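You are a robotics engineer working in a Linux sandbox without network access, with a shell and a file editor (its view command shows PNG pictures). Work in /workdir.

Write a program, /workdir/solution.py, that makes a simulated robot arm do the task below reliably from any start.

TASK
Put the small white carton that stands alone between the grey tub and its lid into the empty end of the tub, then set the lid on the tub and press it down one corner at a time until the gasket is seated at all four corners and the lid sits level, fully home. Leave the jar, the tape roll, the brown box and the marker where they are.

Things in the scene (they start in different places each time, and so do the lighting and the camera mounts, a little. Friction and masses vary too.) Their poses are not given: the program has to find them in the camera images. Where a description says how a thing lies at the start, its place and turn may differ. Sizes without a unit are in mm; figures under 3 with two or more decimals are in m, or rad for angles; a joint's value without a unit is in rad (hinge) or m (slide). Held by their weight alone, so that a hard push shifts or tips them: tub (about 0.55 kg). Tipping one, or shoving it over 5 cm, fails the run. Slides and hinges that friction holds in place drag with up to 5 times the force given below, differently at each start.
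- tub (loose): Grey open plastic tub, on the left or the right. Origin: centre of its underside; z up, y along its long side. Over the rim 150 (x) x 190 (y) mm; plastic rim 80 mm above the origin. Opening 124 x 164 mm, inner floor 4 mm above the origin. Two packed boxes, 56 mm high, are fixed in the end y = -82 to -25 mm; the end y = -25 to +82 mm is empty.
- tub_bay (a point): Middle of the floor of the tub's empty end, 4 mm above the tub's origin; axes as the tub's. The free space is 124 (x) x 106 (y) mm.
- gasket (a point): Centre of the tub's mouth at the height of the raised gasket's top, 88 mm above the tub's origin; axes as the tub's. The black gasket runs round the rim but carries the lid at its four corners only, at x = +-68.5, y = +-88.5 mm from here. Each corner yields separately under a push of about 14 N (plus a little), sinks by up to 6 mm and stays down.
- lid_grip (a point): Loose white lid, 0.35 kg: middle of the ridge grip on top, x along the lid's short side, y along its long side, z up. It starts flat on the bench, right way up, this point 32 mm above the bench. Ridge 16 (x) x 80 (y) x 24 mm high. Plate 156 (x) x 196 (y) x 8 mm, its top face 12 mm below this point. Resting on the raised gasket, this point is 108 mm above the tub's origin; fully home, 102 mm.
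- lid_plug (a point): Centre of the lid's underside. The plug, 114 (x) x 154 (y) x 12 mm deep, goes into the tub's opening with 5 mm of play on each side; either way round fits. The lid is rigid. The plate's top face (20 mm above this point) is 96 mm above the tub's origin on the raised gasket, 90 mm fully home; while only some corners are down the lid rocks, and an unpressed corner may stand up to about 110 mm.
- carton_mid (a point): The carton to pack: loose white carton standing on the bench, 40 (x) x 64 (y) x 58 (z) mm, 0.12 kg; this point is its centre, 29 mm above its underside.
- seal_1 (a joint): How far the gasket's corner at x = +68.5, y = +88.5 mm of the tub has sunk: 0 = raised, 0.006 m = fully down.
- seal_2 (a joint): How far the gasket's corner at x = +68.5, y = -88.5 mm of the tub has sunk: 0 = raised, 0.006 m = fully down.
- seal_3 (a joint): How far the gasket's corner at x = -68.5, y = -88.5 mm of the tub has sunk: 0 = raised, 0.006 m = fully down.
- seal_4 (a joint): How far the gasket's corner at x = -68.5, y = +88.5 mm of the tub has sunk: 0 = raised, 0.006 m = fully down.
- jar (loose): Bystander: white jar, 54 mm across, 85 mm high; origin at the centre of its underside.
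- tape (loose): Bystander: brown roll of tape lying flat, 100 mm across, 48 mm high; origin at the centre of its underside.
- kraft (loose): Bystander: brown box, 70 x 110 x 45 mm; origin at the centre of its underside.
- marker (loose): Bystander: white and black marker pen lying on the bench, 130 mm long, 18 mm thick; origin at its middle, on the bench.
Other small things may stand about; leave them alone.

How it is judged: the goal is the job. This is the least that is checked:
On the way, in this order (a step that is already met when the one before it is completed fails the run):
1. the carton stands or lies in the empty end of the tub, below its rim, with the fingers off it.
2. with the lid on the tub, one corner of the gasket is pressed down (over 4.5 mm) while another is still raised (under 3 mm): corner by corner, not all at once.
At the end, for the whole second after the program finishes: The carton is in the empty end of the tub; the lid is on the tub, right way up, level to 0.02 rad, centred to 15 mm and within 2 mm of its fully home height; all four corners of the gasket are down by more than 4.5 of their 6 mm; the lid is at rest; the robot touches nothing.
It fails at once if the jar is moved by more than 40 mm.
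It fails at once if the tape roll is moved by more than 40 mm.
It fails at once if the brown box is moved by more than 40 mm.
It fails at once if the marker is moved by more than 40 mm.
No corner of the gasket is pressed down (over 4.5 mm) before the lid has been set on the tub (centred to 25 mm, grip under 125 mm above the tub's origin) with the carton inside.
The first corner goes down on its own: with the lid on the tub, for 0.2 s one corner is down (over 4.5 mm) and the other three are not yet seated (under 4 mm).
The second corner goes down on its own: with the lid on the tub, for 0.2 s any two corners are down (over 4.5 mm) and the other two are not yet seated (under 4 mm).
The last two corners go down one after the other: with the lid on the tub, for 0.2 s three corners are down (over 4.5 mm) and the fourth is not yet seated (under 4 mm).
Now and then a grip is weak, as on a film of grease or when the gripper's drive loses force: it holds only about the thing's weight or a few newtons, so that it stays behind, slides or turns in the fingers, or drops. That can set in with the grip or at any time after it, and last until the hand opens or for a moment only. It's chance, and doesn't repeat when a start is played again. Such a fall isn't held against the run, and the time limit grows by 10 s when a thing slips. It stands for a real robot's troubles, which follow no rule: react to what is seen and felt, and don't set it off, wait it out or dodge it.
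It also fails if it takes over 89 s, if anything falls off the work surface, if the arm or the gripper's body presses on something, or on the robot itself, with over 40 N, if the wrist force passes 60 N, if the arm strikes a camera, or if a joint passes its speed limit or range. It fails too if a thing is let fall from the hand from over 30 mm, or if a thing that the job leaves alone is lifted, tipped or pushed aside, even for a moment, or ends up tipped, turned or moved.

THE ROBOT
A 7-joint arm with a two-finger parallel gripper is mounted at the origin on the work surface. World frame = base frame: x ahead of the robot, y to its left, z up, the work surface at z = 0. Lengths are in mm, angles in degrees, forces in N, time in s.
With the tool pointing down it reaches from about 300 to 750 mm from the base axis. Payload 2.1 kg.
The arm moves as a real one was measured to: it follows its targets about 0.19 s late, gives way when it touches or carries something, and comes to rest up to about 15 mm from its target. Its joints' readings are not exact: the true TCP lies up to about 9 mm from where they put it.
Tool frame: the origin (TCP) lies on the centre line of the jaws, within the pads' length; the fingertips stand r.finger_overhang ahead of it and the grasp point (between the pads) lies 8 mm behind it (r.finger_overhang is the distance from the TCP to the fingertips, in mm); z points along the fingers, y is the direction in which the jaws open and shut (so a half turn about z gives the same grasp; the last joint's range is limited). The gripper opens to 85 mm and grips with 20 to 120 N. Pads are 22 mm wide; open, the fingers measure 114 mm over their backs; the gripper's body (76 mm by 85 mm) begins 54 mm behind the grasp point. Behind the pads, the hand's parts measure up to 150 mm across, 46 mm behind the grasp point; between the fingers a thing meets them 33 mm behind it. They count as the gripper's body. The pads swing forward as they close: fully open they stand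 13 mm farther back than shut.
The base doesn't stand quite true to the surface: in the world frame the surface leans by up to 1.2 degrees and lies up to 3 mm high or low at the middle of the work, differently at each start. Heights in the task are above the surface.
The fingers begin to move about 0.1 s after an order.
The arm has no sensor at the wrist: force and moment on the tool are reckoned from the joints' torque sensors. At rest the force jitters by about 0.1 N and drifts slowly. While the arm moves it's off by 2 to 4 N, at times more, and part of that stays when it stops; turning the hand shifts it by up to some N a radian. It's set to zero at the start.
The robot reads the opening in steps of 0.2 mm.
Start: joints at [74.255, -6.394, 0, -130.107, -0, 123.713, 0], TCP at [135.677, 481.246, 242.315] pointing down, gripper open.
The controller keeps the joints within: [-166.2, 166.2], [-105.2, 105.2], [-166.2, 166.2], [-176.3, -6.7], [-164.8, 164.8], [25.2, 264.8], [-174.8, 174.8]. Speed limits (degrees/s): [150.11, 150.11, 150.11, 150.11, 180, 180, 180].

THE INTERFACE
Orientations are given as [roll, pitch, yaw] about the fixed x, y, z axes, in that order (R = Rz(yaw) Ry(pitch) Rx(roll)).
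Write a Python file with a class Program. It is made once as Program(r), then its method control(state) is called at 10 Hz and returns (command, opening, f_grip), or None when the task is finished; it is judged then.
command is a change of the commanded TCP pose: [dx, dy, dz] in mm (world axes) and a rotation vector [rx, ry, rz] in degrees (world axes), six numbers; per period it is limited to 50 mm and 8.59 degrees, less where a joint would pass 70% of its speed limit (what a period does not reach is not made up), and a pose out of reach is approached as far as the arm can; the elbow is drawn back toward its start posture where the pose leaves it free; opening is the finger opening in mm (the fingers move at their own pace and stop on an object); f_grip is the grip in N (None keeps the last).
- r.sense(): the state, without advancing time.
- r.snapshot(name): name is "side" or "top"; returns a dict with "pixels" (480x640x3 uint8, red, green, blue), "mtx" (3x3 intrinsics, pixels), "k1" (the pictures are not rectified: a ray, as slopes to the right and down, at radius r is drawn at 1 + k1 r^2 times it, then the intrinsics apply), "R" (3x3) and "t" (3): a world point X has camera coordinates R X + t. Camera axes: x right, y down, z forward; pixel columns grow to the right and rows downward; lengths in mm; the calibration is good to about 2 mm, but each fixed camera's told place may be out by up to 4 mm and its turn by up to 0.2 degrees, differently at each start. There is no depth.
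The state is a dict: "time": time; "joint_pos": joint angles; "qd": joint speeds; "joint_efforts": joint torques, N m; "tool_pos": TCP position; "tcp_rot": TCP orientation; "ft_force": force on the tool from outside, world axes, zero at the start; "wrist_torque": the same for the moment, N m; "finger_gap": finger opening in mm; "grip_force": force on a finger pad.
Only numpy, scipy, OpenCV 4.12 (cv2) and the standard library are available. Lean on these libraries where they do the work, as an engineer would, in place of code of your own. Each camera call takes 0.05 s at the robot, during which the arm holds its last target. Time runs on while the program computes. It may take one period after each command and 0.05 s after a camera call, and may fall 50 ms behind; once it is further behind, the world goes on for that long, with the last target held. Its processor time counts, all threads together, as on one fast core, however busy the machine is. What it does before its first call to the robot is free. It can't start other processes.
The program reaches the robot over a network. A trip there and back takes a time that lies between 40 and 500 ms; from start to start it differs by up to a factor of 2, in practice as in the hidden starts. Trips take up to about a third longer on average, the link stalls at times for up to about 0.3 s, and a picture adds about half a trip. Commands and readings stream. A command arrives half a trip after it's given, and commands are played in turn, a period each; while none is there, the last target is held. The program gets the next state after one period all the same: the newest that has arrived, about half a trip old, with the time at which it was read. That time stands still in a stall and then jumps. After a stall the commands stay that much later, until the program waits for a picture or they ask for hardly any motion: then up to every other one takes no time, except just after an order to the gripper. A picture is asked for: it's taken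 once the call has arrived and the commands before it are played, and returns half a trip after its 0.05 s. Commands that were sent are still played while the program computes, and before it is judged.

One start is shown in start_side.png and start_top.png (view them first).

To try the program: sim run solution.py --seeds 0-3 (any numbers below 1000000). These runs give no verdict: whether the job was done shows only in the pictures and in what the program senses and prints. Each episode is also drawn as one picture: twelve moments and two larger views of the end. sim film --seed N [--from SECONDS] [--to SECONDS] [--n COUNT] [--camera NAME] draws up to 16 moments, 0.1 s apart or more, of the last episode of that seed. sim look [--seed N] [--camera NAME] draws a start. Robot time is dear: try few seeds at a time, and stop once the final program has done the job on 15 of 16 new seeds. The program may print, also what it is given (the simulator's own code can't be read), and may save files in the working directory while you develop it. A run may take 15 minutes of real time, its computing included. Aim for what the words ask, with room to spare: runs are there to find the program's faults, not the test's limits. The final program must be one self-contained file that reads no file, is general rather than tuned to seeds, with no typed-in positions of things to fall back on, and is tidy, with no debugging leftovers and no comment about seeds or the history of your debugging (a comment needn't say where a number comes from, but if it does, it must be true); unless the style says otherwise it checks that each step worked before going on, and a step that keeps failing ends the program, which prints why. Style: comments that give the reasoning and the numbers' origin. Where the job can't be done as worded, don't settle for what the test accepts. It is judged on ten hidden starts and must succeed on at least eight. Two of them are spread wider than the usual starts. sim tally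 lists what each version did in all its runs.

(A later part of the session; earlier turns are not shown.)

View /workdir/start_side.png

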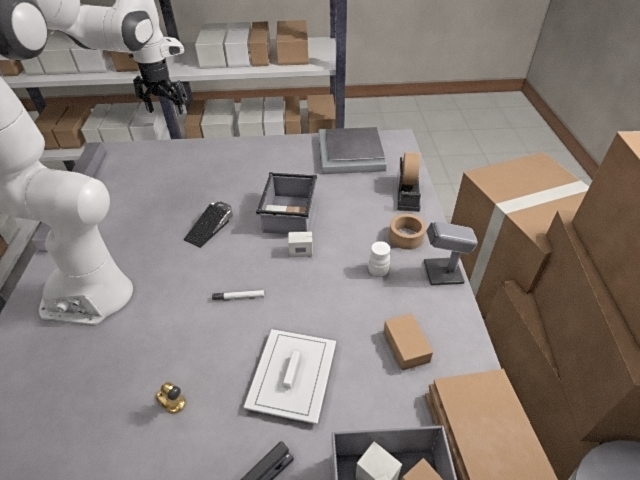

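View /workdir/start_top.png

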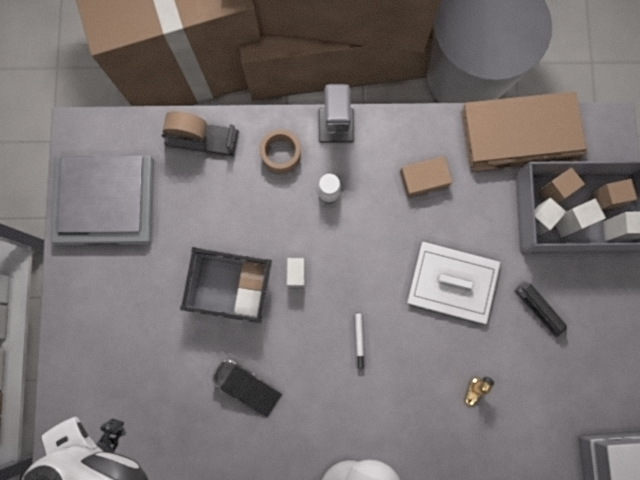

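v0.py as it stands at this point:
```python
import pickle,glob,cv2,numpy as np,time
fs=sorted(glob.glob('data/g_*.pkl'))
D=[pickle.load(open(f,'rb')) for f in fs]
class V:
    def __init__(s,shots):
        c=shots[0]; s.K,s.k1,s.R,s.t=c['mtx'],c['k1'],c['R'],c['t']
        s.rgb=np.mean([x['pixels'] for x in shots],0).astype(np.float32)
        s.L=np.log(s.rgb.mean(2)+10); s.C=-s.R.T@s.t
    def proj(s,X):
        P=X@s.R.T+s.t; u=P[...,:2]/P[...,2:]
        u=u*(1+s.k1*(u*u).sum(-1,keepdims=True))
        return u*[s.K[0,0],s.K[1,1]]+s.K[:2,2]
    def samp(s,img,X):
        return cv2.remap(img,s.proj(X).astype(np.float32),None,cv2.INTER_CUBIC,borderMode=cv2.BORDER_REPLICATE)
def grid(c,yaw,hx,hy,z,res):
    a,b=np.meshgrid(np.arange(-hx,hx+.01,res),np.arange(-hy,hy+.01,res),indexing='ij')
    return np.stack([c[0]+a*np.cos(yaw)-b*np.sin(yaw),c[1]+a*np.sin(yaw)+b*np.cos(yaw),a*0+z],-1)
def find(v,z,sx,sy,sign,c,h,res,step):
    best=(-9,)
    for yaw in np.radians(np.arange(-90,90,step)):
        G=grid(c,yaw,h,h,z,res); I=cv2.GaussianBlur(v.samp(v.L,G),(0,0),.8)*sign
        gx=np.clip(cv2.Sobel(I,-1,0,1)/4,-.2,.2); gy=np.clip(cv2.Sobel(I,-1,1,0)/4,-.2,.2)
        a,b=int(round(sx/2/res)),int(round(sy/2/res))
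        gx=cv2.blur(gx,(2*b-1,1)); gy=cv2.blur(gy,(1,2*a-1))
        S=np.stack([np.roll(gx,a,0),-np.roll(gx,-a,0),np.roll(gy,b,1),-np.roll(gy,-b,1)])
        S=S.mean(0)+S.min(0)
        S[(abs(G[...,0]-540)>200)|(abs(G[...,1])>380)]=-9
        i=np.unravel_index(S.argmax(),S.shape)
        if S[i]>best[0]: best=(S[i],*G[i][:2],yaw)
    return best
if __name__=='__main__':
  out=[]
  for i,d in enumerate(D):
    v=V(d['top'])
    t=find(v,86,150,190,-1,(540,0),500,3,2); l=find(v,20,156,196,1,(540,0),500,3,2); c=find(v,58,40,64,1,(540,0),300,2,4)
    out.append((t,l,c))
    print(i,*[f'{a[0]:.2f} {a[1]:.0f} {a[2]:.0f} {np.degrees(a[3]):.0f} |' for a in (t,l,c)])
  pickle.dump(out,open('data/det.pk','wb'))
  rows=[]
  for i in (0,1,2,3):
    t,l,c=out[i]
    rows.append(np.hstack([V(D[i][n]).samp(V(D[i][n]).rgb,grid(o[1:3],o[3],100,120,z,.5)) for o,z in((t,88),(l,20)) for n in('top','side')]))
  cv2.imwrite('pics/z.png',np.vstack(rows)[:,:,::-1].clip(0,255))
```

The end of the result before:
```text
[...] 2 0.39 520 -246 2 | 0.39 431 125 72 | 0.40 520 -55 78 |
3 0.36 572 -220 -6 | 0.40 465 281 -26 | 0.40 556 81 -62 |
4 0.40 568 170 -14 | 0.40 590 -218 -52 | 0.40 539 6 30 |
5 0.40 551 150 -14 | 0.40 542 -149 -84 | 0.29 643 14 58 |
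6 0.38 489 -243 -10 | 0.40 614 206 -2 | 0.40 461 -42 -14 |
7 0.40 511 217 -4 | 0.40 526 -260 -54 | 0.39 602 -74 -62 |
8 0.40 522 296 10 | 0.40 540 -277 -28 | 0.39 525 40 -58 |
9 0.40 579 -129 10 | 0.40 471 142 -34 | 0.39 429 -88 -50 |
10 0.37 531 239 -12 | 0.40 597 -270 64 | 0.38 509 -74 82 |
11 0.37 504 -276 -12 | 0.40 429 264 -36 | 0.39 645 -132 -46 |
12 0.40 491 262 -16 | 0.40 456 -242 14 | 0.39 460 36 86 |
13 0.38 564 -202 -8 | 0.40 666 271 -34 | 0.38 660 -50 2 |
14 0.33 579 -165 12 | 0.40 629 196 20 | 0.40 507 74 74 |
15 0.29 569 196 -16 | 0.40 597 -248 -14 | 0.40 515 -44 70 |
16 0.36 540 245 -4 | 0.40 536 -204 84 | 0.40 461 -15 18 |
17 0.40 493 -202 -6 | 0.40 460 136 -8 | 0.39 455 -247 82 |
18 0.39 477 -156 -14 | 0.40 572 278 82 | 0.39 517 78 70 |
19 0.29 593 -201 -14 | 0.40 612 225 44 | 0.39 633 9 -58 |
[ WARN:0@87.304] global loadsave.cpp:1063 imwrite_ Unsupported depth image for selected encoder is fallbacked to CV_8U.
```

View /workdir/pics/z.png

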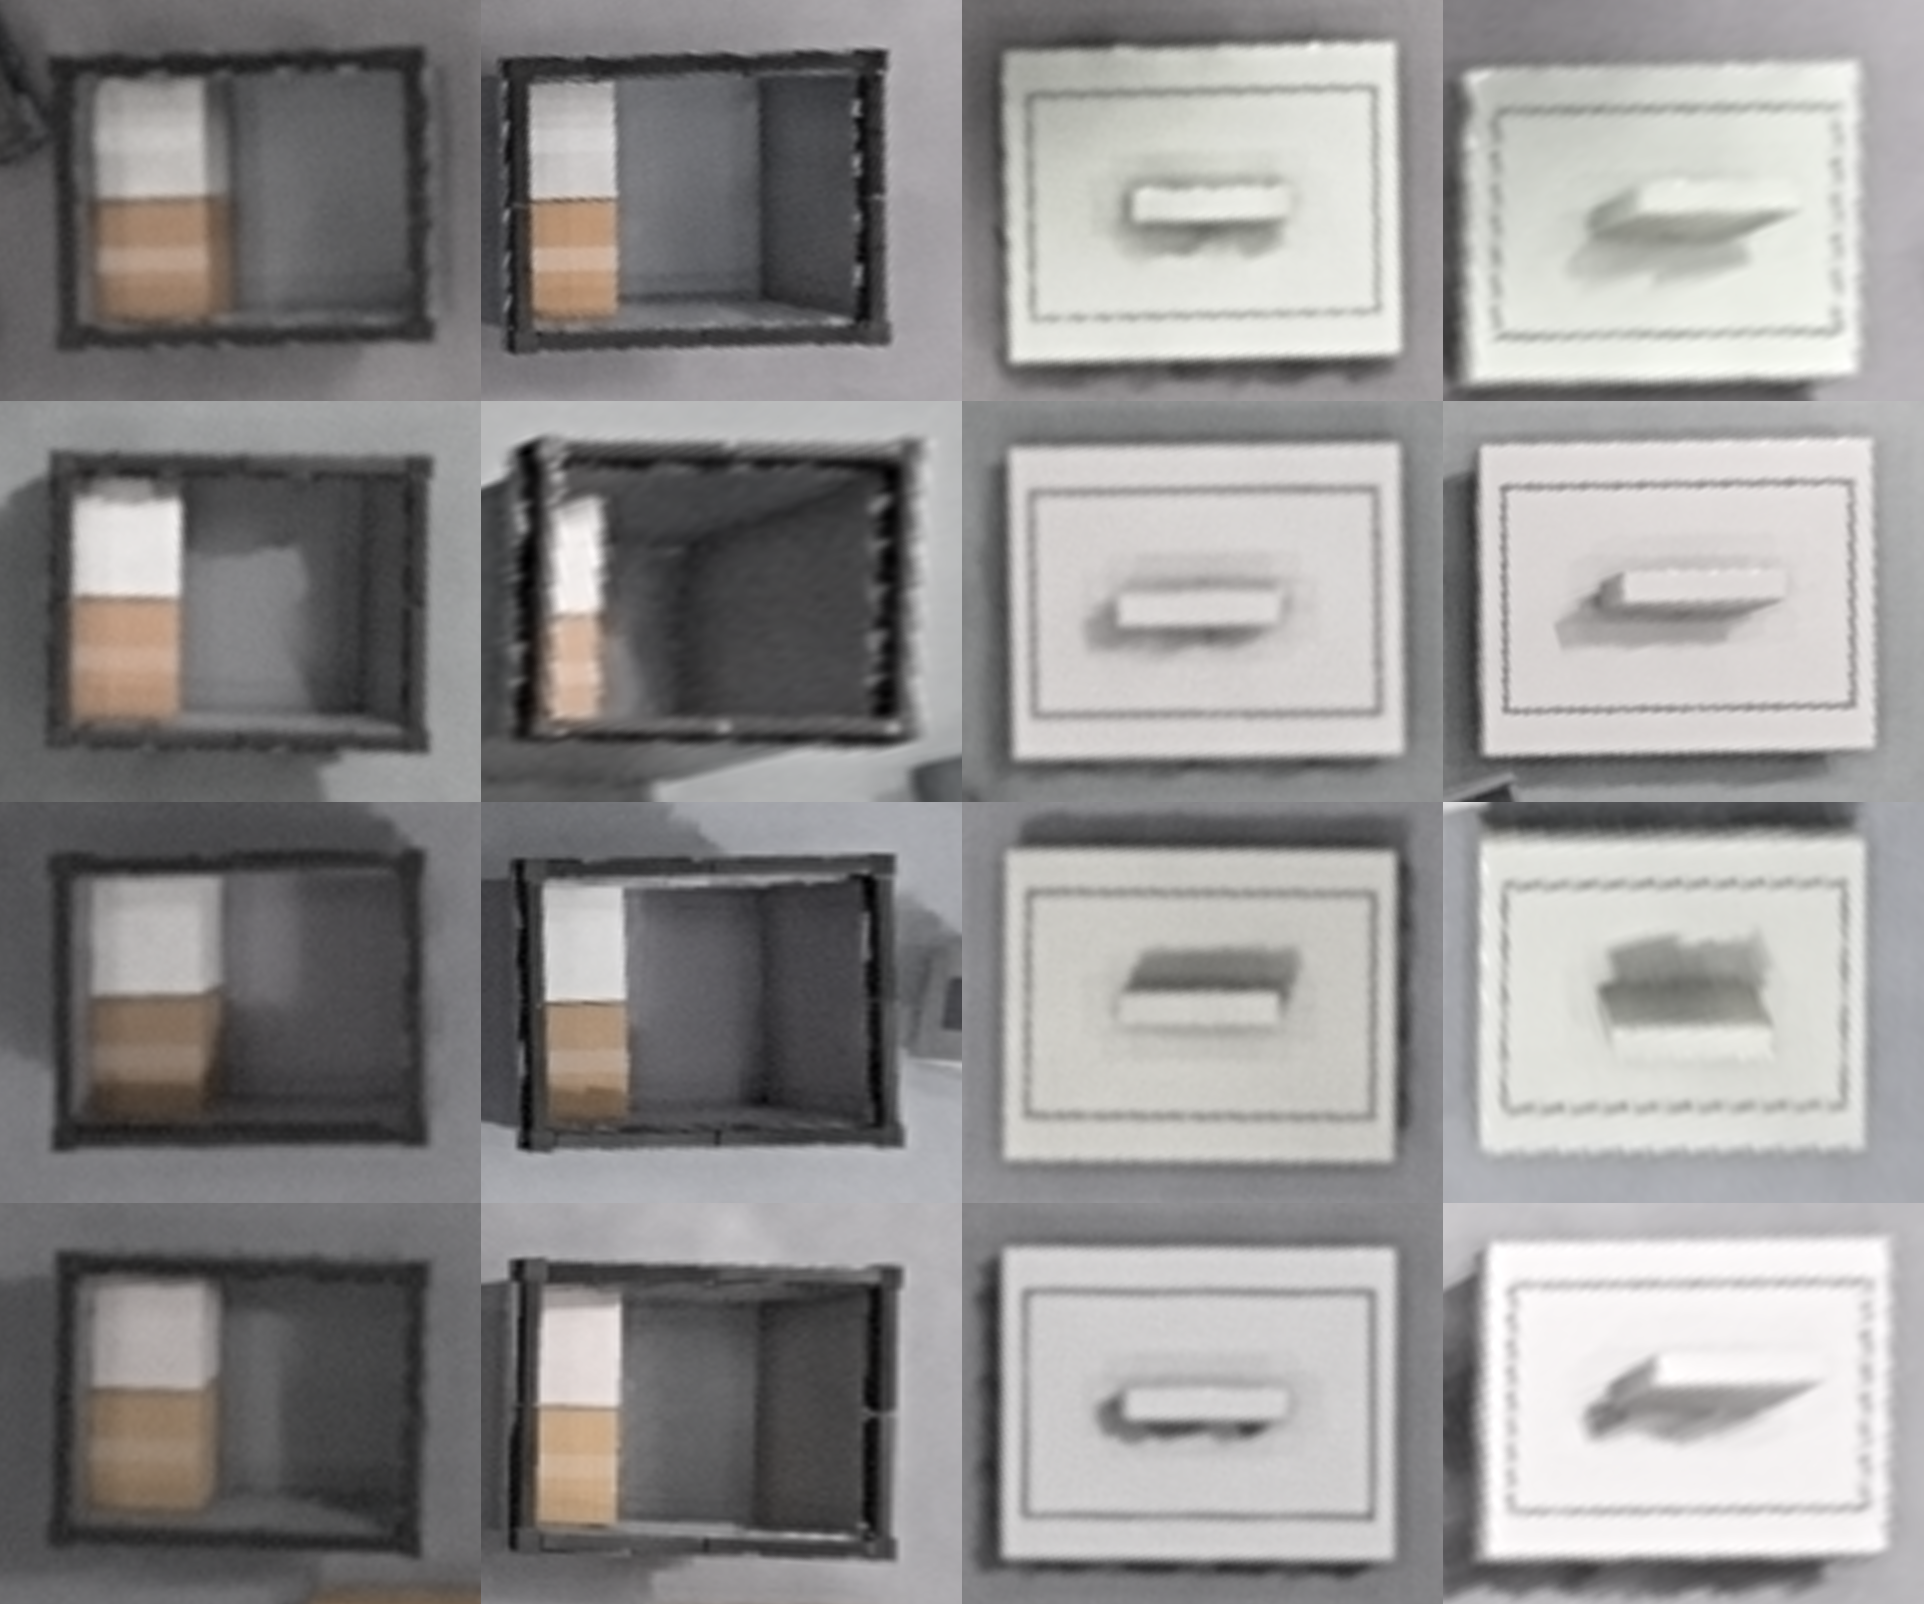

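```bash
cd /workdir; cat > exp1.py <<'E'
import pickle,time,numpy as np
from scipy.spatial.transform import Rotation as Ro
import v0
class Program:
    def __init__(s,r):
        s.r=r; s.g=s.run(); s.log=[]; s.op=85; s.shots=[]
        s.p=np.array([135.677,481.246,242.315]); s.yaw=74.255
    def control(s,st):
        s.st=st; s.log.append(np.r_[st['time'],s.p,s.yaw,st['tool_pos'],st['tcp_rot'],st['ft_force'],st['finger_gap'],st['wrist_torque']])
        c=next(s.g,None)
        if c is None:
            pickle.dump((np.array(s.log),s.shots),open('data/e1.pk','wb')); return None
        s.p=s.p+c[:3]; s.yaw+=c[3]
        return np.r_[c[:3],0,0,c[3]],s.op,40
    def mv(s,p,yaw,n,w=12):
        d=np.r_[np.array(p)-s.p,yaw-s.yaw]; u=np.linspace(0,1,n+1); u=3*u*u-2*u**3
        for k in np.diff(u): yield d*k
        for i in range(w): yield np.zeros(4)
    def snap(s): s.shots.append((s.st,s.r.snapshot('top'),s.r.snapshot('side')))
    def run(s):
        yield from s.mv((500,250,150),90,16); s.snap()
        s.op=0
        yield from s.mv((500,-250,150),90,20); s.snap()
        yield from s.mv((503,-250,150),90,1,8)
        yield from s.mv((500,-250,150),90,1,8)
        yield from s.mv((500,-245,150),90,1,8)
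        yield from s.mv((500,-245,145),90,1,8)
        s.op=60
        yield from s.mv((500,0,150),0,16); s.snap()
        s.op=0
        yield from s.mv((340,-130,150),-90,16,0)
        yield from s.mv((340,-130,45),-90,10,8)
        for i in range(70):
            if s.st['ft_force'][2]>28: break
            yield np.array([0,0,-1.5,0])
        yield from s.mv(s.p,s.yaw,1,10)
        yield from s.mv(s.p+[0,0,50],s.yaw,10,6)
E
sed -i 's/^import v0//' exp1.py; sim run exp1.py --seeds 0; python3 -c "
import pickle,numpy as np,cv2
np.set_printoptions(precision=1,suppress=True,linewidth=200,threshold=1e6)
L,S=pickle.load(open('data/e1.pk','rb'))
for l in L: print('%.2f'%l[0],l[1:5],l[5:8]-l[1:4],np.array([l[8]%360-180,l[9],l[10]-l[4]]),l[11:14],'%.1f'%l[14])
cv2.imwrite('pics/z.png',np.vstack([np.hstack([s[k]['pixels'] for s in S]) for k in (1,2)])[:,:,::-1])
"
```

View /workdir/pics/z.png

```text
seed 0: ran (24.94 s)
  peaks (forces smoothed over 0.04 s; joint_speed as a share of its limit): {'wrist_N': 35.88, 'joint_speed': 0.6}
seed 0 drawn, picture: /workdir/pics/film_21_0.png
1 run
0.00 [135.7 481.2 242.3  74.3] [-0.1 -0.3 -1.1] [-0.   0.1  0. ] [0. 0. 0.] 85.5
0.05 [139.8 478.6 241.3  74.4] [-4.2  2.3 -0.1] [ 0.   0.1 -0.2] [ 0.1 -0.   0. ] 85.5
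0.15 [151.3 471.3 238.3  74.9] [-15.7   9.6   2.9] [-0.   0.1 -0.7] [ 0.  0. -0.] 85.5
0.25 [169.3 459.9 233.8  75.7] [-33.4  20.7   7.2] [ 0.   0.1 -1.5] [-0.7 -0.  -0.1] 85.1
0.35 [192.6 445.1 227.9  76.7] [-53.5  33.2  11.6] [ 0.   0.3 -2.5] [-2.3  0.3  0.6] 85.1
0.45 [220.2 427.6 220.9  77.9] [-71.1  44.4  15. ] [ 0.2  0.7 -3.3] [-2.7  0.6 -0.3] 85.1
0.55 [251.  408.1 213.1  79.2] [-83.3  54.   17.3] [ 0.3  1.  -4. ] [-2.2  1.3 -0.2] 85.1
0.65 [283.9 387.2 204.8  80.7] [-90.4  60.8  18.8] [ 0.5  1.1 -4.6] [-1.6  1.7  0.5] 85.1
0.75 [317.8 365.6 196.2  82.1] [-94.1  64.3  20.2] [ 0.6  1.1 -5.1] [-1.6  1.4 -0.4] 85.1
0.85 [351.8 344.1 187.5  83.6] [-96.   64.5  22. ] [ 0.7  0.9 -5.4] [-0.2  0.6 -0.2] 85.1
0.95 [384.7 323.2 179.2  85. ] [-96.4  62.2  24.2] [ 0.8  0.6 -5.5] [-1.5  0.5 -0.2] 85.1
1.05 [415.5 303.6 171.4  86.3] [-94.5  58.2  25.5] [ 0.8  0.3 -5.5] [-0.7  0.9 -0.5] 85.1
1.15 [443.1 286.1 164.4  87.5] [-90.4  51.3  24.2] [ 0.6  0.1 -5.1] [-1.  -0.  -0.4] 85.1
1.25 [466.4 271.3 158.5  88.5] [-83.5  42.2  21.6] [ 0.3  0.3 -4.6] [-1.4 -0.6  0.4] 85.1
1.35 [484.3 259.9 154.   89.3] [-73.5  33.   18.5] [ 0.2  0.3 -4. ] [-1.6 -0.4 -0.8] 85.1
1.44 [495.9 252.6 151.   89.8] [-61.5  24.4  15.2] [ 0.2  0.4 -3.4] [-0.5 -0.   0.2] 85.1
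1.55 [500. 250. 150.  90.] [-41.5  11.7   9.7] [ 0.3  0.4 -2.5] [-1.3  0.3 -0.8] 85.1
1.65 [500. 250. 150.  90.] [-24.    0.9   4.4] [ 0.3  0.6 -1.7] [ 0.2  0.9 -1.5] 85.1
1.75 [500. 250. 150.  90.] [-11.6  -6.4   0.3] [ 0.3  0.8 -1.2] [-0.6  0.5 -1.7] 85.1
1.85 [500. 250. 150.  90.] [-5.4 -9.1 -2.2] [ 0.3  0.9 -0.9] [-0.9 -0.3 -0.5] 85.1
1.95 [500. 250. 150.  90.] [-4.  -7.8 -3.1] [ 0.3  1.  -0.7] [-0.9  0.8 -1. ] 85.1
2.05 [500. 250. 150.  90.] [-4.5 -5.1 -3. ] [ 0.3  0.8 -0.5] [-1.1  0.7 -1.2] 85.1
2.15 [500. 250. 150.  90.] [-5.  -3.3 -2.9] [ 0.3  0.7 -0.4] [-1.8  0.8 -1.9] 85.1
2.25 [500. 250. 150.  90.] [-5.1 -2.6 -3. ] [ 0.4  0.6 -0.3] [-2.1  0.6 -1.4] 85.1
2.35 [500. 250. 150.  90.] [-5.  -2.5 -3.1] [ 0.4  0.5 -0.4] [-2.   0.4 -1.5] 85.1
2.45 [500. 250. 150.  90.] [-4.9 -2.6 -3.3] [ 0.5  0.4 -0.4] [-2.2  0.5 -1.4] 85.1
2.55 [500. 250. 150.  90.] [-4.9 -2.5 -3.4] [ 0.5  0.3 -0.4] [-1.9  0.2 -1.4] 85.1
2.65 [500. 250. 150.  90.] [-4.9 -2.2 -3.5] [ 0.6  0.3 -0.4] [-1.4  0.2 -1.3] 85.1
2.75 [500. 250. 150.  90.] [-5.  -1.9 -3.6] [ 0.6  0.2 -0.4] [-1.7 -0.  -1.3] 85.1
3.27 [500.  246.4 150.   90. ] [-5.1  2.4 -3.9] [ 0.8 -0.1 -0.5] [-0.9  0.  -0.9] 85.1
3.38 [500. 236. 150.  90.] [-5.1 12.8 -3.9] [ 0.8 -0.1 -0.5] [-1.1 -0.1 -0.9] 85.1
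3.48 [500.  219.6 150.   90. ] [-4.9 28.7 -3.9] [ 0.8 -0.1 -0.5] [-1.9  0.8 -0.4] 72.9
3.58 [500. 198. 150.  90.] [-3.4 47.3 -4. ] [ 0.8 -0.  -0.7] [-2.7  1.9 -0.8] 58.6
3.67 [500.  171.9 150.   90. ] [-0.5 65.  -4.8] [ 0.8  0.1 -0.8] [-2.4  2.6 -0.1] 43.5
3.77 [500. 142. 150.  90.] [ 2.1 79.8 -6.6] [ 1.1  0.3 -0.9] [-1.5  1.  -0.1] 27.7
3.88 [500.  109.1 150.   90. ] [ 4.3 91.1 -8.2] [ 1.2  0.4 -0.9] [-1.7  2.3 -0.9] 11.8
3.98 [500.  74. 150.  90.] [ 6.2 98.8 -8.8] [ 1.3  0.4 -1. ] [-1.2  1.8 -0.9] 0.2
4.08 [500.   37.4 150.   90. ] [  7.3 103.5  -8.4] [ 1.3  0.4 -1.1] [-1.4  1.3 -0.5] 0.0
4.17 [500.  -0. 150.  90.] [  7.5 106.   -7.5] [ 1.4  0.4 -1.2] [-1.4  1.1 -0.7] 0.0
4.28 [500.  -37.4 150.   90. ] [  7.  106.8  -6.6] [ 1.3  0.3 -1.2] [-1.7  1.8 -0.6] 0.0
4.38 [500. -74. 150.  90.] [  5.9 106.   -5.8] [ 1.3  0.1 -1.3] [-1.5  1.5  0.3] 0.0
4.47 [ 500.  -109.1  150.    90. ] [  4.5 103.4  -5.1] [ 1.3 -0.  -1.3] [-1.6  1.3 -0.3] 0.0
4.57 [ 500. -142.  150.   90.] [  2.9 101.8  -4.7] [ 1.2 -0.  -1.3] [-0.8  0.6 -0.7] 0.0
4.67 [ 500.  -171.9  150.    90. ] [-1.2 92.4 -4.2] [ 1.1 -0.  -1.1] [-1.3  1.4 -0.2] 0.0
4.78 [ 500. -198.  150.   90.] [-5.4 84.3 -2.6] [ 0.9  0.  -1. ] [-1.9 -0.1 -0.2] 0.0
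4.88 [ 500.  -219.6  150.    90. ] [-7.8 74.1 -0.5] [ 0.5  0.1 -0.9] [-2.   1.1 -0.7] 0.0
4.97 [ 500. -236.  150.   90.] [-8.4 64.1  0.8] [ 0.1  0.2 -0.8] [-2.4  0.  -0. ] 0.0
5.08 [ 500.  -246.4  150.    90. ] [-8.1 47.2  1. ] [-0.3  0.3 -0.8] [-2.1 -0.6  0.2] 0.0
5.17 [ 500. -250.  150.   90.] [-7.4 29.4  0.2] [-0.4  0.6 -0.8] [-2.6 -0.   0.4] 0.0
5.28 [ 500. -250.  150.   90.] [-7.  12.4 -1. ] [-0.5  0.8 -0.8] [-1.9 -0.  -0.6] 0.0
5.38 [ 500. -250.  150.   90.] [-6.5  1.8 -2.3] [-0.4  1.  -0.7] [-1.9  0.6  0.2] 0.0
5.47 [ 500. -250.  150.   90.] [-5.5 -2.2 -3.3] [-0.3  1.  -0.7] [-1.8 -0.  -0.2] 0.0
5.58 [ 500. -250.  150.   90.] [-4.  -1.6 -3.8] [-0.3  0.9 -0.6] [-1.7  0.2 -0.5] 0.0
5.67 [ 500. -250.  150.   90.] [-2.6  0.2 -4. ] [-0.4  0.8 -0.4] [-1.7 -0.2 -0.4] 0.0
5.78 [ 500. -250.  150.   90.] [-1.7  1.4 -4.1] [-0.4  0.7 -0.3] [-1.8  0.1 -0.5] 0.0
5.88 [ 500. -250.  150.   90.] [-1.4  1.9 -4.3] [-0.5  0.5 -0.3] [-1.5  0.4 -0.6] 0.0
5.97 [ 500. -250.  150.   90.] [-1.2  1.9 -4.5] [-0.5  0.4 -0.3] [-1.6 -0.1 -0.3] 0.0
6.08 [ 500. -250.  150.   90.] [-1.1  1.9 -4.7] [-0.5  0.3 -0.4] [-1.7  0.5 -0.7] 0.0
6.17 [ 500. -250.  150.   90.] [-0.9  2.  -4.9] [-0.6  0.2 -0.4] [-1.6  0.6 -0.7] 0.0
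6.28 [ 500. -250.  150.   90.] [-0.7  2.3 -5. ] [-0.6  0.1 -0.4] [-1.4  0.3 -1. ] 0.0
6.37 [ 500. -250.  150.   90.] [-0.4  2.6 -5.2] [-0.7 -0.  -0.4] [-1.3  0.5 -0.6] 0.0
6.89 [ 503. -250.  150.   90.] [-2.9  2.9 -5.5] [-0.8 -0.2 -0.3] [-2.   0.8 -0.2] 0.0
6.99 [ 503. -250.  150.   90.] [-2.9  2.9 -5.5] [-0.8 -0.3 -0.3] [-2.1  0.8 -0.4] 0.0
7.09 [ 503. -250.  150.   90.] [-2.2  3.2 -5.1] [-0.8 -0.3 -0.3] [-2.6  1.  -0.4] 0.0
7.19 [ 503. -250.  150.   90.] [-1.1  3.7 -4.4] [-0.9 -0.3 -0.2] [-1.9  1.2 -0.2] 0.0
7.29 [ 503. -250.  150.   90.] [-0.5  3.8 -4.1] [-0.9 -0.3 -0.1] [-1.7  0.8 -0.8] 0.0
7.39 [ 503. -250.  150.   90.] [-0.3  3.7 -4. ] [-0.9 -0.3  0. ] [-1.6  0.5 -0.7] 0.0
7.49 [ 503. -250.  150.   90.] [-0.4  3.5 -4.2] [-0.9 -0.3  0.1] [-1.3  0.4 -0.9] 0.0
7.59 [ 503. -250.  150.   90.] [-0.5  3.3 -4.3] [-0.9 -0.3  0.1] [-1.   0.8 -0.8] 0.0
7.69 [ 503. -250.  150.   90.] [-0.6  3.3 -4.4] [-0.9 -0.3  0.2] [-0.8  1.  -0.8] 0.0
7.79 [ 500. -250.  150.   90.] [ 2.4  3.2 -4.5] [-0.9 -0.3  0.2] [-0.7  1.2 -1. ] 0.0
7.89 [ 500. -250.  150.   90.] [ 2.5  3.2 -4.5] [-0.9 -0.3  0.3] [-0.6  1.1 -0.7] 0.0
7.99 [ 500. -250.  150.   90.] [ 2.3  2.9 -4.7] [-0.9 -0.3  0.3] [-0.8  0.8 -0.7] 0.0
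8.09 [ 500. -250.  150.   90.] [ 1.9  2.3 -4.8] [-0.9 -0.3  0.3] [-0.5  1.4 -0.4] 0.0
8.19 [ 500. -250.  150.   90.] [ 1.7  1.9 -4.9] [-0.8 -0.3  0.3] [-0.6  1.1 -0.4] 0.0
8.28 [ 500. -250.  150.   90.] [ 1.6  1.8 -5. ] [-0.8 -0.3  0.3] [-1.   1.  -0.1] 0.0
8.39 [ 500. -250.  150.   90.] [ 1.5  1.9 -5.1] [-0.8 -0.3  0.3] [-1.2  0.8  0.1] 0.0
8.49 [ 500. -250.  150.   90.] [ 1.6  2.  -5.2] [-0.8 -0.3  0.3] [-1.   0.8  0.1] 0.0
8.59 [ 500. -250.  150.   90.] [ 1.6  2.1 -5.3] [-0.8 -0.3  0.3] [-1.1  0.9  0.1] 0.0
8.69 [ 500. -245.  150.   90.] [ 1.5 -2.9 -5.4] [-0.8 -0.4  0.3] [-1.2  0.8  0.1] 0.0
8.79 [ 500. -245.  150.   90.] [ 1.5 -2.8 -5.4] [-0.8 -0.4  0.3] [-1.2  0.7  0.1] 0.0
8.89 [ 500. -245.  150.   90.] [ 1.9 -2.  -5.5] [-0.8 -0.4  0.3] [-1.6  0.7 -0. ] 0.0
8.99 [ 500. -245.  150.   90.] [ 2.8 -0.1 -5.6] [-0.8 -0.4  0.3] [-1.9 -0.3  0.4] 0.0
9.09 [ 500. -245.  150.   90.] [ 3.5  1.4 -5.7] [-0.8 -0.4  0.3] [-2.7 -0.6 -0.2] 0.0
9.19 [ 500. -245.  150.   90.] [ 3.7  1.9 -5.7] [-0.7 -0.4  0.3] [-2.5 -0.7 -0. ] 0.0
9.29 [ 500. -245.  150.   90.] [ 3.6  1.7 -5.8] [-0.7 -0.4  0.3] [-2.2 -0.6  0.1] 0.0
9.39 [ 500. -245.  150.   90.] [ 3.4  1.3 -5.8] [-0.7 -0.4  0.3] [-2.  -0.  -0.1] 0.0
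9.45 [ 500. -245.  150.   90.] [ 3.3  1.2 -5.8] [-0.7 -0.4  0.3] [-2.2 -0.2 -0.2] 0.0
9.59 [ 500. -245.  145.   90.] [ 3.2  1.1 -0.9] [-0.7 -0.4  0.3] [-2.  -0.3 -0.3] 0.0
9.69 [ 500. -245.  145.   90.] [ 3.2  1.1 -0.9] [-0.7 -0.4  0.3] [-2.  -0.6 -0.3] 0.0
9.79 [ 500. -245.  145.   90.] [ 3.2  1.3 -1. ] [-0.7 -0.4  0.3] [-2.  -0.7 -0.2] 0.0
9.89 [ 500. -245.  145.   90.] [ 3.   1.5 -1.4] [-0.7 -0.4  0.3] [-2.  -0.9  0.4] 0.0
9.98 [ 500. -245.  145.   90.] [ 2.8  1.6 -1.7] [-0.7 -0.5  0.3] [-1.8 -1.2  0.6] 0.0
10.08 [ 500. -245.  145.   90.] [ 2.7  1.6 -1.9] [-0.6 -0.5  0.3] [-2.  -0.7  0.6] 0.0
10.19 [ 500. -245.  145.   90.] [ 2.7  1.6 -1.9] [-0.6 -0.5  0.3] [-1.9 -0.7  0.7] 0.0
10.29 [ 500. -245.  145.   90.] [ 2.6  1.6 -1.9] [-0.6 -0.5  0.3] [-1.9 -0.9  0.6] 0.0
10.39 [ 500. -245.  145.   90.] [ 2.6  1.6 -1.9] [-0.6 -0.5  0.3] [-1.9 -0.8  0.6] 0.0
10.49 [ 500.  -242.2  145.1   89. ] [ 2.6 -1.1 -2. ] [-0.6 -0.5  1.3] [-1.9 -0.8  0.6] 0.0
10.59 [ 500.  -234.5  145.2   86.1] [ 2.6 -8.9 -2.2] [-0.6 -0.5  4.1] [-1.8 -0.7  0.8] 0.0
10.69 [ 500.  -222.4  145.5   81.7] [  2.7 -20.4  -2.6] [-0.6 -0.5  8.1] [-1.4 -0.5  0.6] 12.0
10.79 [ 500.  -206.7  145.8   75.9] [  3.  -33.5  -3.7] [-0.5 -0.6 12.3] [-2.  -0.9  0.7] 27.1
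10.88 [ 500.  -188.2  146.2   69.1] [  3.5 -46.7  -5.7] [-0.3 -0.8 16.5] [-1.5 -0.4  0.5] 40.8
10.99 [ 500.  -167.5  146.6   61.5] [  4.4 -56.3  -8.5] [ 0.1 -0.9 19.4] [-0.4 -0.8 -0.7] 56.9
11.09 [ 500.  -145.3  147.    53.4] [  5.4 -63.  -10.3] [ 0.6 -1.  22. ] [-0.8 -1.4 -0.4] 60.0
11.19 [ 500.  -122.5  147.5   45. ] [  6.3 -66.1 -10.8] [ 1.  -0.9 23.8] [-0.5 -0.4 -0.8] 60.0
11.29 [500.  -99.7 148.   36.6] [  6.9 -66.5 -10.3] [ 1.3 -0.7 24.9] [-0.2 -1.3 -0.3] 60.0
11.39 [500.  -77.5 148.4  28.5] [  6.8 -64.9  -9.3] [ 1.5 -0.4 25.2] [ 1.7 -0.8 -0.7] 60.0
11.49 [500.  -56.8 148.8  20.9] [  6.5 -61.6  -8.2] [ 1.6 -0.1 24.6] [ 1.3 -0.6 -0.6] 60.0
11.59 [500.  -38.3 149.2  14.1] [  5.9 -56.8  -7.5] [ 1.6  0.2 23.3] [ 1.8 -1.   0.6] 60.0
11.69 [500.  -22.6 149.5   8.3] [  5.2 -50.2  -7. ] [ 1.5  0.5 21.1] [ 2.7 -2.3  0.1] 60.0
11.79 [500.  -10.5 149.8   3.9] [  4.4 -41.7  -6.7] [ 1.4  0.7 18.1] [ 3.  -2.1 -0.6] 60.0
11.88 [500.   -2.8 149.9   1. ] [  3.7 -32.6  -6.4] [ 1.3  0.9 14.9] [ 3.6 -3.4  0.3] 60.0
11.99 [500.   0. 150.   0.] [  3.1 -18.8  -6. ] [1.1 1.  9.8] [ 3.3 -3.1 -1. ] 60.0
12.08 [500.   0. 150.   0.] [ 2.6 -8.3 -5.8] [1.  1.1 5.8] [ 3.1 -2.8  0.5] 60.0
12.19 [500.   0. 150.   0.] [ 2.2 -0.6 -5.6] [0.9 1.2 2.7] [ 3.4 -3.3 -1.4] 60.0
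12.29 [500.   0. 150.   0.] [ 2.   1.8 -5.6] [0.8 1.2 1.4] [ 2.3 -2.9 -0.4] 60.0
12.39 [500.   0. 150.   0.] [ 2.   1.9 -5.6] [0.8 1.2 0.8] [ 2.2 -3.4  0.1] 60.0
12.49 [500.   0. 150.   0.] [ 2.   1.9 -5.6] [0.8 1.2 0.5] [ 3.  -3.6 -0. ] 60.0
12.59 [500.   0. 150.   0.] [ 2.   1.9 -5.6] [0.8 1.2 0.4] [ 3.1 -3.5 -0.2] 60.0
12.69 [500.   0. 150.   0.] [ 2.   1.9 -5.6] [0.8 1.2 0.4] [ 3.1 -3.5 -0.2] 60.0
12.79 [500.   0. 150.   0.] [ 2.   1.8 -5.6] [0.8 1.2 0.4] [ 3.4 -3.3 -0.3] 60.0
12.89 [500.   0. 150.   0.] [ 2.   1.6 -5.6] [0.8 1.2 0.3] [ 3.4 -3.6 -0.1] 60.0
12.99 [500.   0. 150.   0.] [ 2.   1.3 -5.6] [0.8 1.2 0.3] [ 3.5 -3.9 -0.1] 60.0
13.09 [500.   0. 150.   0.] [ 2.   1.1 -5.6] [0.8 1.2 0.3] [ 3.7 -3.7  0.1] 60.0
13.19 [500.   0. 150.   0.] [ 2.   1.  -5.6] [0.8 1.2 0.3] [ 3.7 -3.7  0.1] 60.0
13.71 [498.2  -1.5 150.   -1. ] [ 3.8  2.6 -5.6] [0.8 1.2 1.3] [ 3.2 -3.9  0. ] 60.0
13.81 [493.1  -5.6 150.   -3.9] [ 8.9  6.7 -5.6] [0.8 1.2 4.1] [ 3.2 -3.7  0.1] 60.0
13.91 [485.2 -12.  150.   -8.3] [16.4 12.7 -5.8] [0.8 1.2 8.2] [ 3.  -3.1  0.3] 48.0
14.01 [475.  -20.3 150.  -14.1] [25.  19.1 -6.2] [ 0.7  1.3 12.5] [ 4.2 -2.8 -0.6] 33.1
14.11 [462.9 -30.2 150.  -20.9] [33.  24.9 -7. ] [ 0.6  1.4 16.4] [ 3.7 -3.1 -0.2] 18.0
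14.21 [449.4 -41.1 150.  -28.5] [39.8 29.7 -7.6] [ 0.4  1.5 19.7] [ 3.9 -3.2 -1.1] 2.9
14.31 [434.9 -52.9 150.  -36.6] [44.9 33.7 -8. ] [ 0.2  1.6 22.3] [ 3.8 -3.6 -0.5] 0.0
14.41 [420. -65. 150. -45.] [48.4 36.4 -7.9] [ 0.   1.7 24.1] [ 4.7 -4.9 -0.6] 0.0
14.51 [405.1 -77.1 150.  -53.4] [50.1 37.3 -7.7] [-0.2  1.8 25.1] [ 3.3 -5.9 -0.1] 0.0
14.61 [390.6 -88.9 150.  -61.5] [50.1 36.9 -7.3] [-0.4  1.8 25.2] [ 3.9 -6.3 -0.2] 0.0
14.71 [377.1 -99.8 150.  -69.1] [48.5 35.2 -6.9] [-0.6  1.8 24.6] [ 1.5 -6.8 -0.3] 0.0
14.81 [ 365.  -109.7  150.   -75.9] [45.2 32.6 -6.6] [-0.8  1.8 23.2] [ 2.  -7.1  1.1] 0.0
14.91 [ 354.8 -118.   150.   -81.7] [40.4 29.3 -6.2] [-1.   1.7 21. ] [ 1.2 -8.4 -1.3] 0.0
15.01 [ 346.9 -124.4  150.   -86.1] [34.3 25.1 -5.9] [-1.2  1.6 18. ] [ 1.2 -7.7 -0.4] 0.0
15.11 [ 341.8 -128.5  150.   -89. ] [26.8 19.9 -5.5] [-1.3  1.5 14.2] [-0.2 -8.8  0.1] 0.0
15.21 [ 340. -130.  150.  -90.] [18.  13.6 -5.2] [-1.3  1.4  9.6] [-0.2 -9.   0.5] 0.0
15.31 [ 340.  -130.   147.1  -90. ] [ 9.8  7.8 -1.9] [-1.3  1.3  5.4] [-0.  -9.3 -0.7] 0.0
15.41 [ 340.  -130.   139.1  -90. ] [4.3 4.2 6.4] [-1.2  1.2  2.6] [-1.3 -8.7 -1.2] 0.0
15.51 [ 340.  -130.   127.3  -90. ] [ 1.6  2.9 18. ] [-1.1  1.2  1.3] [-1.1 -8.7 -0.2] 0.0
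15.61 [ 340. -130.  113.  -90.] [ 0.8  2.9 30.2] [-0.9  1.1  0.8] [ 0.4 -8.3  0.5] 0.0
15.71 [ 340.  -130.    97.5  -90. ] [ 0.   3.2 40.9] [-0.6  0.9  0.6] [ 0.7 -7.7  1.6] 0.0
15.81 [ 340. -130.   82.  -90.] [-0.9  3.4 47.3] [-0.3  0.8  0.5] [-1.3 -8.7  0.5] 0.0
15.91 [ 340.  -130.    67.7  -90. ] [-1.7  3.5 48.7] [-0.1  0.6  0.4] [-1.5 -7.7  0.3] 0.0
16.01 [ 340.  -130.    55.9  -90. ] [-2.5  3.4 45.3] [-0.1  0.6  0.4] [-1.2 -8.2  1.1] 0.0
16.11 [ 340.  -130.    47.9  -90. ] [-3.   3.2 37.6] [-0.2  0.5  0.4] [-1.4 -8.7  0.5] 0.0
16.21 [ 340. -130.   45.  -90.] [-3.4  2.9 25.7] [-0.4  0.5  0.4] [-1.  -8.7  0.2] 0.0
16.31 [ 340. -130.   45.  -90.] [-4.3  2.8 12.7] [-0.6  0.5  0.4] [-1.7 -9.  -0.2] 0.0
16.40 [ 340. -130.   45.  -90.] [-5.6  3.   3.7] [-0.8  0.5  0.3] [-1.2 -8.9 -1.1] 0.0
16.50 [ 340. -130.   45.  -90.] [-6.8  3.3 -2. ] [-1.   0.5  0.3] [ 0.2 -8.1 -1. ] 0.0
16.61 [ 340. -130.   45.  -90.] [-6.9  3.2 -3.6] [-1.   0.5  0.3] [-0.1 -8.1 -0.6] 0.0
16.71 [ 340. -130.   45.  -90.] [-6.1  2.9 -3.2] [-1.   0.5  0.3] [-0.8 -7.7 -0.7] 0.0
16.81 [ 340. -130.   45.  -90.] [-5.5  2.7 -2.9] [-0.9  0.5  0.3] [-0.8 -8.1 -1.2] 0.0
16.91 [ 340. -130.   45.  -90.] [-5.2  2.6 -2.8] [-0.9  0.5  0.3] [-0.5 -8.5 -0.8] 0.0
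17.01 [ 340. -130.   45.  -90.] [-5.2  2.6 -2.7] [-0.9  0.5  0.3] [-0.6 -8.5 -0.9] 0.0
17.11 [ 340.  -130.    43.5  -90. ] [-5.2  2.6 -1.2] [-0.9  0.5  0.3] [-0.6 -8.4 -0.7] 0.0
17.20 [ 340. -130.   42.  -90.] [-5.2  2.6  0.3] [-0.9  0.5  0.3] [-0.6 -8.5 -0.8] 0.0
17.31 [ 340.  -130.    40.5  -90. ] [-5.2  2.6  1.8] [-0.9  0.5  0.3] [-0.7 -8.5 -0.9] 0.0
17.41 [ 340. -130.   39.  -90.] [-5.   2.5  3.3] [-0.8  0.5  0.3] [-0.5 -9.  -0.9] 0.0
17.51 [ 340.  -130.    37.5  -90. ] [-4.7  2.4  4.6] [-0.8  0.4  0.3] [-1.  -9.9 -1.2] 0.0
17.61 [ 340. -130.   36.  -90.] [-4.6  2.3  5.3] [-0.7  0.4  0.3] [-1.6 -9.1 -1.7] 0.0
17.71 [ 340.  -130.    34.5  -90. ] [-4.7  2.3  5.5] [-0.7  0.4  0.3] [-1.6 -8.6 -1. ] 0.0
17.81 [ 340. -130.   33.  -90.] [-4.9  2.3  5.4] [-0.7  0.4  0.3] [-1.6 -7.9 -0.4] 0.0
17.91 [ 340.  -130.    31.5  -90. ] [-5.1  2.3  5.2] [-0.8  0.4  0.3] [-0.9 -8.2 -0.7] 0.0
18.01 [ 340. -130.   30.  -90.] [-5.3  2.3  5.1] [-0.8  0.4  0.3] [-0.3 -8.5  0.5] 0.0
18.11 [ 340.  -130.    28.5  -90. ] [-5.4  2.4  5. ] [-0.8  0.4  0.3] [-0.2 -8.3  0.6] 0.0
18.21 [ 340. -130.   27.  -90.] [-5.6  2.4  5.1] [-0.8  0.4  0.3] [-1.1 -8.4 -0.2] 0.0
18.31 [ 340.  -130.    25.5  -90. ] [-5.8  2.4  5.1] [-0.8  0.3  0.3] [-0.6 -9.3 -0.2] 0.0
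18.40 [ 340. -130.   24.  -90.] [-5.9  2.4  5.2] [-0.8  0.3  0.3] [-0.5 -9.6  0.1] 0.0
18.51 [ 340.  -130.    22.5  -90. ] [-6.1  2.4  5.2] [-0.8  0.3  0.3] [-0.4 -9.3  1. ] 0.0
18.61 [ 340. -130.   21.  -90.] [-6.3  2.4  5.2] [-0.8  0.3  0.3] [-0.7 -9.   0.3] 0.0
18.71 [ 340.  -130.    19.5  -90. ] [-6.3  2.4  5.2] [-0.8  0.3  0.3] [-1.2 -8.7  0.2] 0.0
18.81 [ 340. -130.   18.  -90.] [-6.4  2.3  5.3] [-0.8  0.3  0.3] [-0.9 -8.3 -0. ] 0.0
18.91 [ 340.  -130.    16.5  -90. ] [-6.4  2.3  5.3] [-0.8  0.3  0.3] [ 0.1 -9.5 -0. ] 0.0
19.01 [ 340. -130.   15.  -90.] [-6.4  2.2  5.4] [-0.8  0.3  0.3] [-0.6 -9.3 -0.1] 0.0
19.11 [ 340.  -130.    13.5  -90. ] [-6.4  2.2  5.4] [-0.8  0.3  0.3] [ 0.1 -8.7  0.2] 0.0
19.21 [ 340. -130.   12.  -90.] [-6.4  2.1  5.4] [-0.8  0.3  0.3] [-0.4 -8.  -0. ] 0.0
19.31 [ 340.  -130.    10.5  -90. ] [-6.4  2.1  5.4] [-0.8  0.3  0.3] [-1.2 -8.2 -0.4] 0.0
19.41 [ 340. -130.    9.  -90.] [-6.4  2.   5.5] [-0.8  0.2  0.3] [-1.1 -8.6 -0.5] 0.0
19.51 [ 340.  -130.     7.5  -90. ] [-6.4  2.   5.5] [-0.8  0.2  0.3] [-0.6 -8.3 -0.1] 0.0
19.61 [ 340. -130.    6.  -90.] [-6.4  1.9  5.5] [-0.8  0.2  0.4] [ 0.1 -7.4  0.5] 0.0
19.71 [ 340.  -130.     4.5  -90. ] [-6.2  1.9  6.7] [-0.8  0.2  0.4] [-5.  -6.   8.8] -0.0
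19.81 [ 340. -130.    3.  -90.] [-6.2  1.9  8.2] [-0.8  0.2  0.4] [-5.  -6.   9.3] -0.0
19.91 [ 340.  -130.     1.5  -90. ] [-6.2  1.9  9.7] [-0.8  0.2  0.4] [-5.1 -6.  10.1] -0.0
20.01 [ 340. -130.    0.  -90.] [-6.2  1.9 11.2] [-0.8  0.2  0.4] [-5.3 -5.9 11.3] -0.0
20.11 [ 340.  -130.    -1.5  -90. ] [-6.2  1.9 12.7] [-0.8  0.2  0.4] [-5.3 -5.9 12.6] -0.0
20.21 [ 340. -130.   -3.  -90.] [-6.2  1.9 14.1] [-0.8  0.2  0.4] [-5.8 -5.6 14.2] -0.0
20.31 [ 340.  -130.    -4.5  -90. ] [-6.2  1.9 15.6] [-0.8  0.2  0.4] [-6.6 -5.4 15.9] -0.0
20.41 [ 340. -130.   -6.  -90.] [-6.2  1.9 17.1] [-0.8  0.2  0.4] [-7.4 -5.2 17.8] -0.0
20.50 [ 340.  -130.    -7.5  -90. ] [-6.2  1.9 18.6] [-0.8  0.2  0.4] [-7.7 -5.  19.6] -0.0
20.61 [ 340. -130.   -9.  -90.] [-6.2  1.9 20.1] [-0.7  0.2  0.4] [-8.8 -4.5 23.3] -0.0
20.71 [ 340.  -130.   -10.5  -90. ] [-6.2  1.9 21.5] [-0.7  0.2  0.4] [-9.8 -4.  26.3] -0.0
20.81 [ 340. -130.  -12.  -90.] [-6.2  1.9 23. ] [-0.7  0.2  0.4] [-11.   -3.7  29.7] -0.0
20.91 [ 340. -130.  -12.  -90.] [-6.2  2.  23. ] [-0.6  0.2  0.4] [-12.   -3.4  32.6] -0.0
21.01 [ 340. -130.  -12.  -90.] [-6.2  2.  23. ] [-0.6  0.1  0.4] [-12.5  -3.1  34.1] -0.0
21.11 [ 340. -130.  -12.  -90.] [-6.2  2.  23. ] [-0.5  0.1  0.4] [-12.5  -3.3  34.2] -0.0
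21.21 [ 340. -130.  -12.  -90.] [-6.2  2.  23. ] [-0.5  0.1  0.4] [-12.6  -3.2  34.3] -0.0
21.31 [ 340. -130.  -12.  -90.] [-6.2  2.  23. ] [-0.5  0.1  0.4] [-12.6  -3.2  34.2] -0.0
21.41 [ 340. -130.  -12.  -90.] [-6.2  2.  23. ] [-0.5  0.1  0.4] [-12.6  -3.1  34.4] -0.0
21.51 [ 340. -130.  -12.  -90.] [-6.2  2.  23. ] [-0.5  0.1  0.4] [-12.6  -3.1  34.3] -0.0
21.61 [ 340. -130.  -12.  -90.] [-6.2  2.  23. ] [-0.5  0.1  0.4] [-12.6  -3.1  34.3] -0.0
21.70 [ 340. -130.  -12.  -90.] [-6.2  2.  23. ] [-0.5  0.1  0.4] [-12.6  -3.1  34.2] -0.0
21.80 [ 340. -130.  -12.  -90.] [-6.2  2.  23. ] [-0.5  0.1  0.4] [-12.5  -3.1  34.3] -0.0
21.91 [ 340. -130.  -12.  -90.] [-6.2  2.  23. ] [-0.5  0.1  0.4] [-12.5  -3.1  34.3] -0.0
22.01 [ 340.  -130.   -10.6  -90. ] [-6.2  2.  21.6] [-0.5  0.1  0.4] [-12.5  -3.1  34.4] -0.0
22.11 [ 340.  -130.    -6.8  -90. ] [-6.2  2.  17.8] [-0.5  0.1  0.4] [-12.5  -3.1  34.3] -0.0
22.21 [ 340.  -130.    -1.2  -90. ] [-6.2  2.  12.2] [-0.5  0.1  0.4] [-12.2  -3.2  33. ] -0.0
22.31 [ 340.  -130.     5.6  -90. ] [-6.2  2.   5.4] [-0.5  0.1  0.4] [-11.4  -3.6  29.6] -0.0
22.41 [ 340. -130.   13.  -90.] [-6.2  2.  -1.9] [-0.5  0.1  0.4] [-9.9 -4.  24.3] -0.0
22.51 [ 340.  -130.    20.4  -90. ] [-6.1  2.  -9.2] [-0.5  0.1  0.4] [-8.4 -4.6 18.1] -0.0
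22.61 [ 340.  -130.    27.2  -90. ] [ -6.1   1.9 -16. ] [-0.5  0.1  0.4] [-6.9 -5.4 11.2] -0.0
22.71 [ 340.  -130.    32.8  -90. ] [ -6.1   1.9 -21.5] [-0.5  0.1  0.4] [-0.5 -7.7  0.5] -0.0
22.81 [ 340.  -130.    36.6  -90. ] [ -3.9   1.1 -23.8] [-0.2  0.   0.4] [-0.6 -6.8 -0.1] 0.0
22.91 [ 340. -130.   38.  -90.] [ -1.7   0.4 -22. ] [-0.1 -0.   0.4] [-1.  -8.2 -0.5] 0.0
23.01 [ 340. -130.   38.  -90.] [ -0.3  -0.  -17.2] [ 0.  -0.   0.4] [-1.5 -9.3  0.1] 0.0
23.11 [ 340. -130.   38.  -90.] [  0.9  -0.3 -12.2] [ 0.1 -0.   0.4] [-1.1 -9.4 -0.6] 0.0
23.21 [ 340. -130.   38.  -90.] [ 2.  -0.6 -8.3] [ 0.3 -0.1  0.4] [-1.8 -7.5 -0.4] 0.0
23.31 [ 340. -130.   38.  -90.] [ 2.6 -0.8 -6.4] [ 0.3 -0.1  0.4] [-1.3 -7.8 -0.9] 0.0
23.41 [ 340. -130.   38.  -90.] [ 2.6 -0.8 -6.1] [ 0.3 -0.1  0.4] [-1.3 -7.9 -1.2] 0.0
23.51 [ 340. -130.   38.  -90.] [ 2.5 -0.8 -6.2] [ 0.3 -0.1  0.4] [-1.3 -7.8 -0.9] 0.0
```

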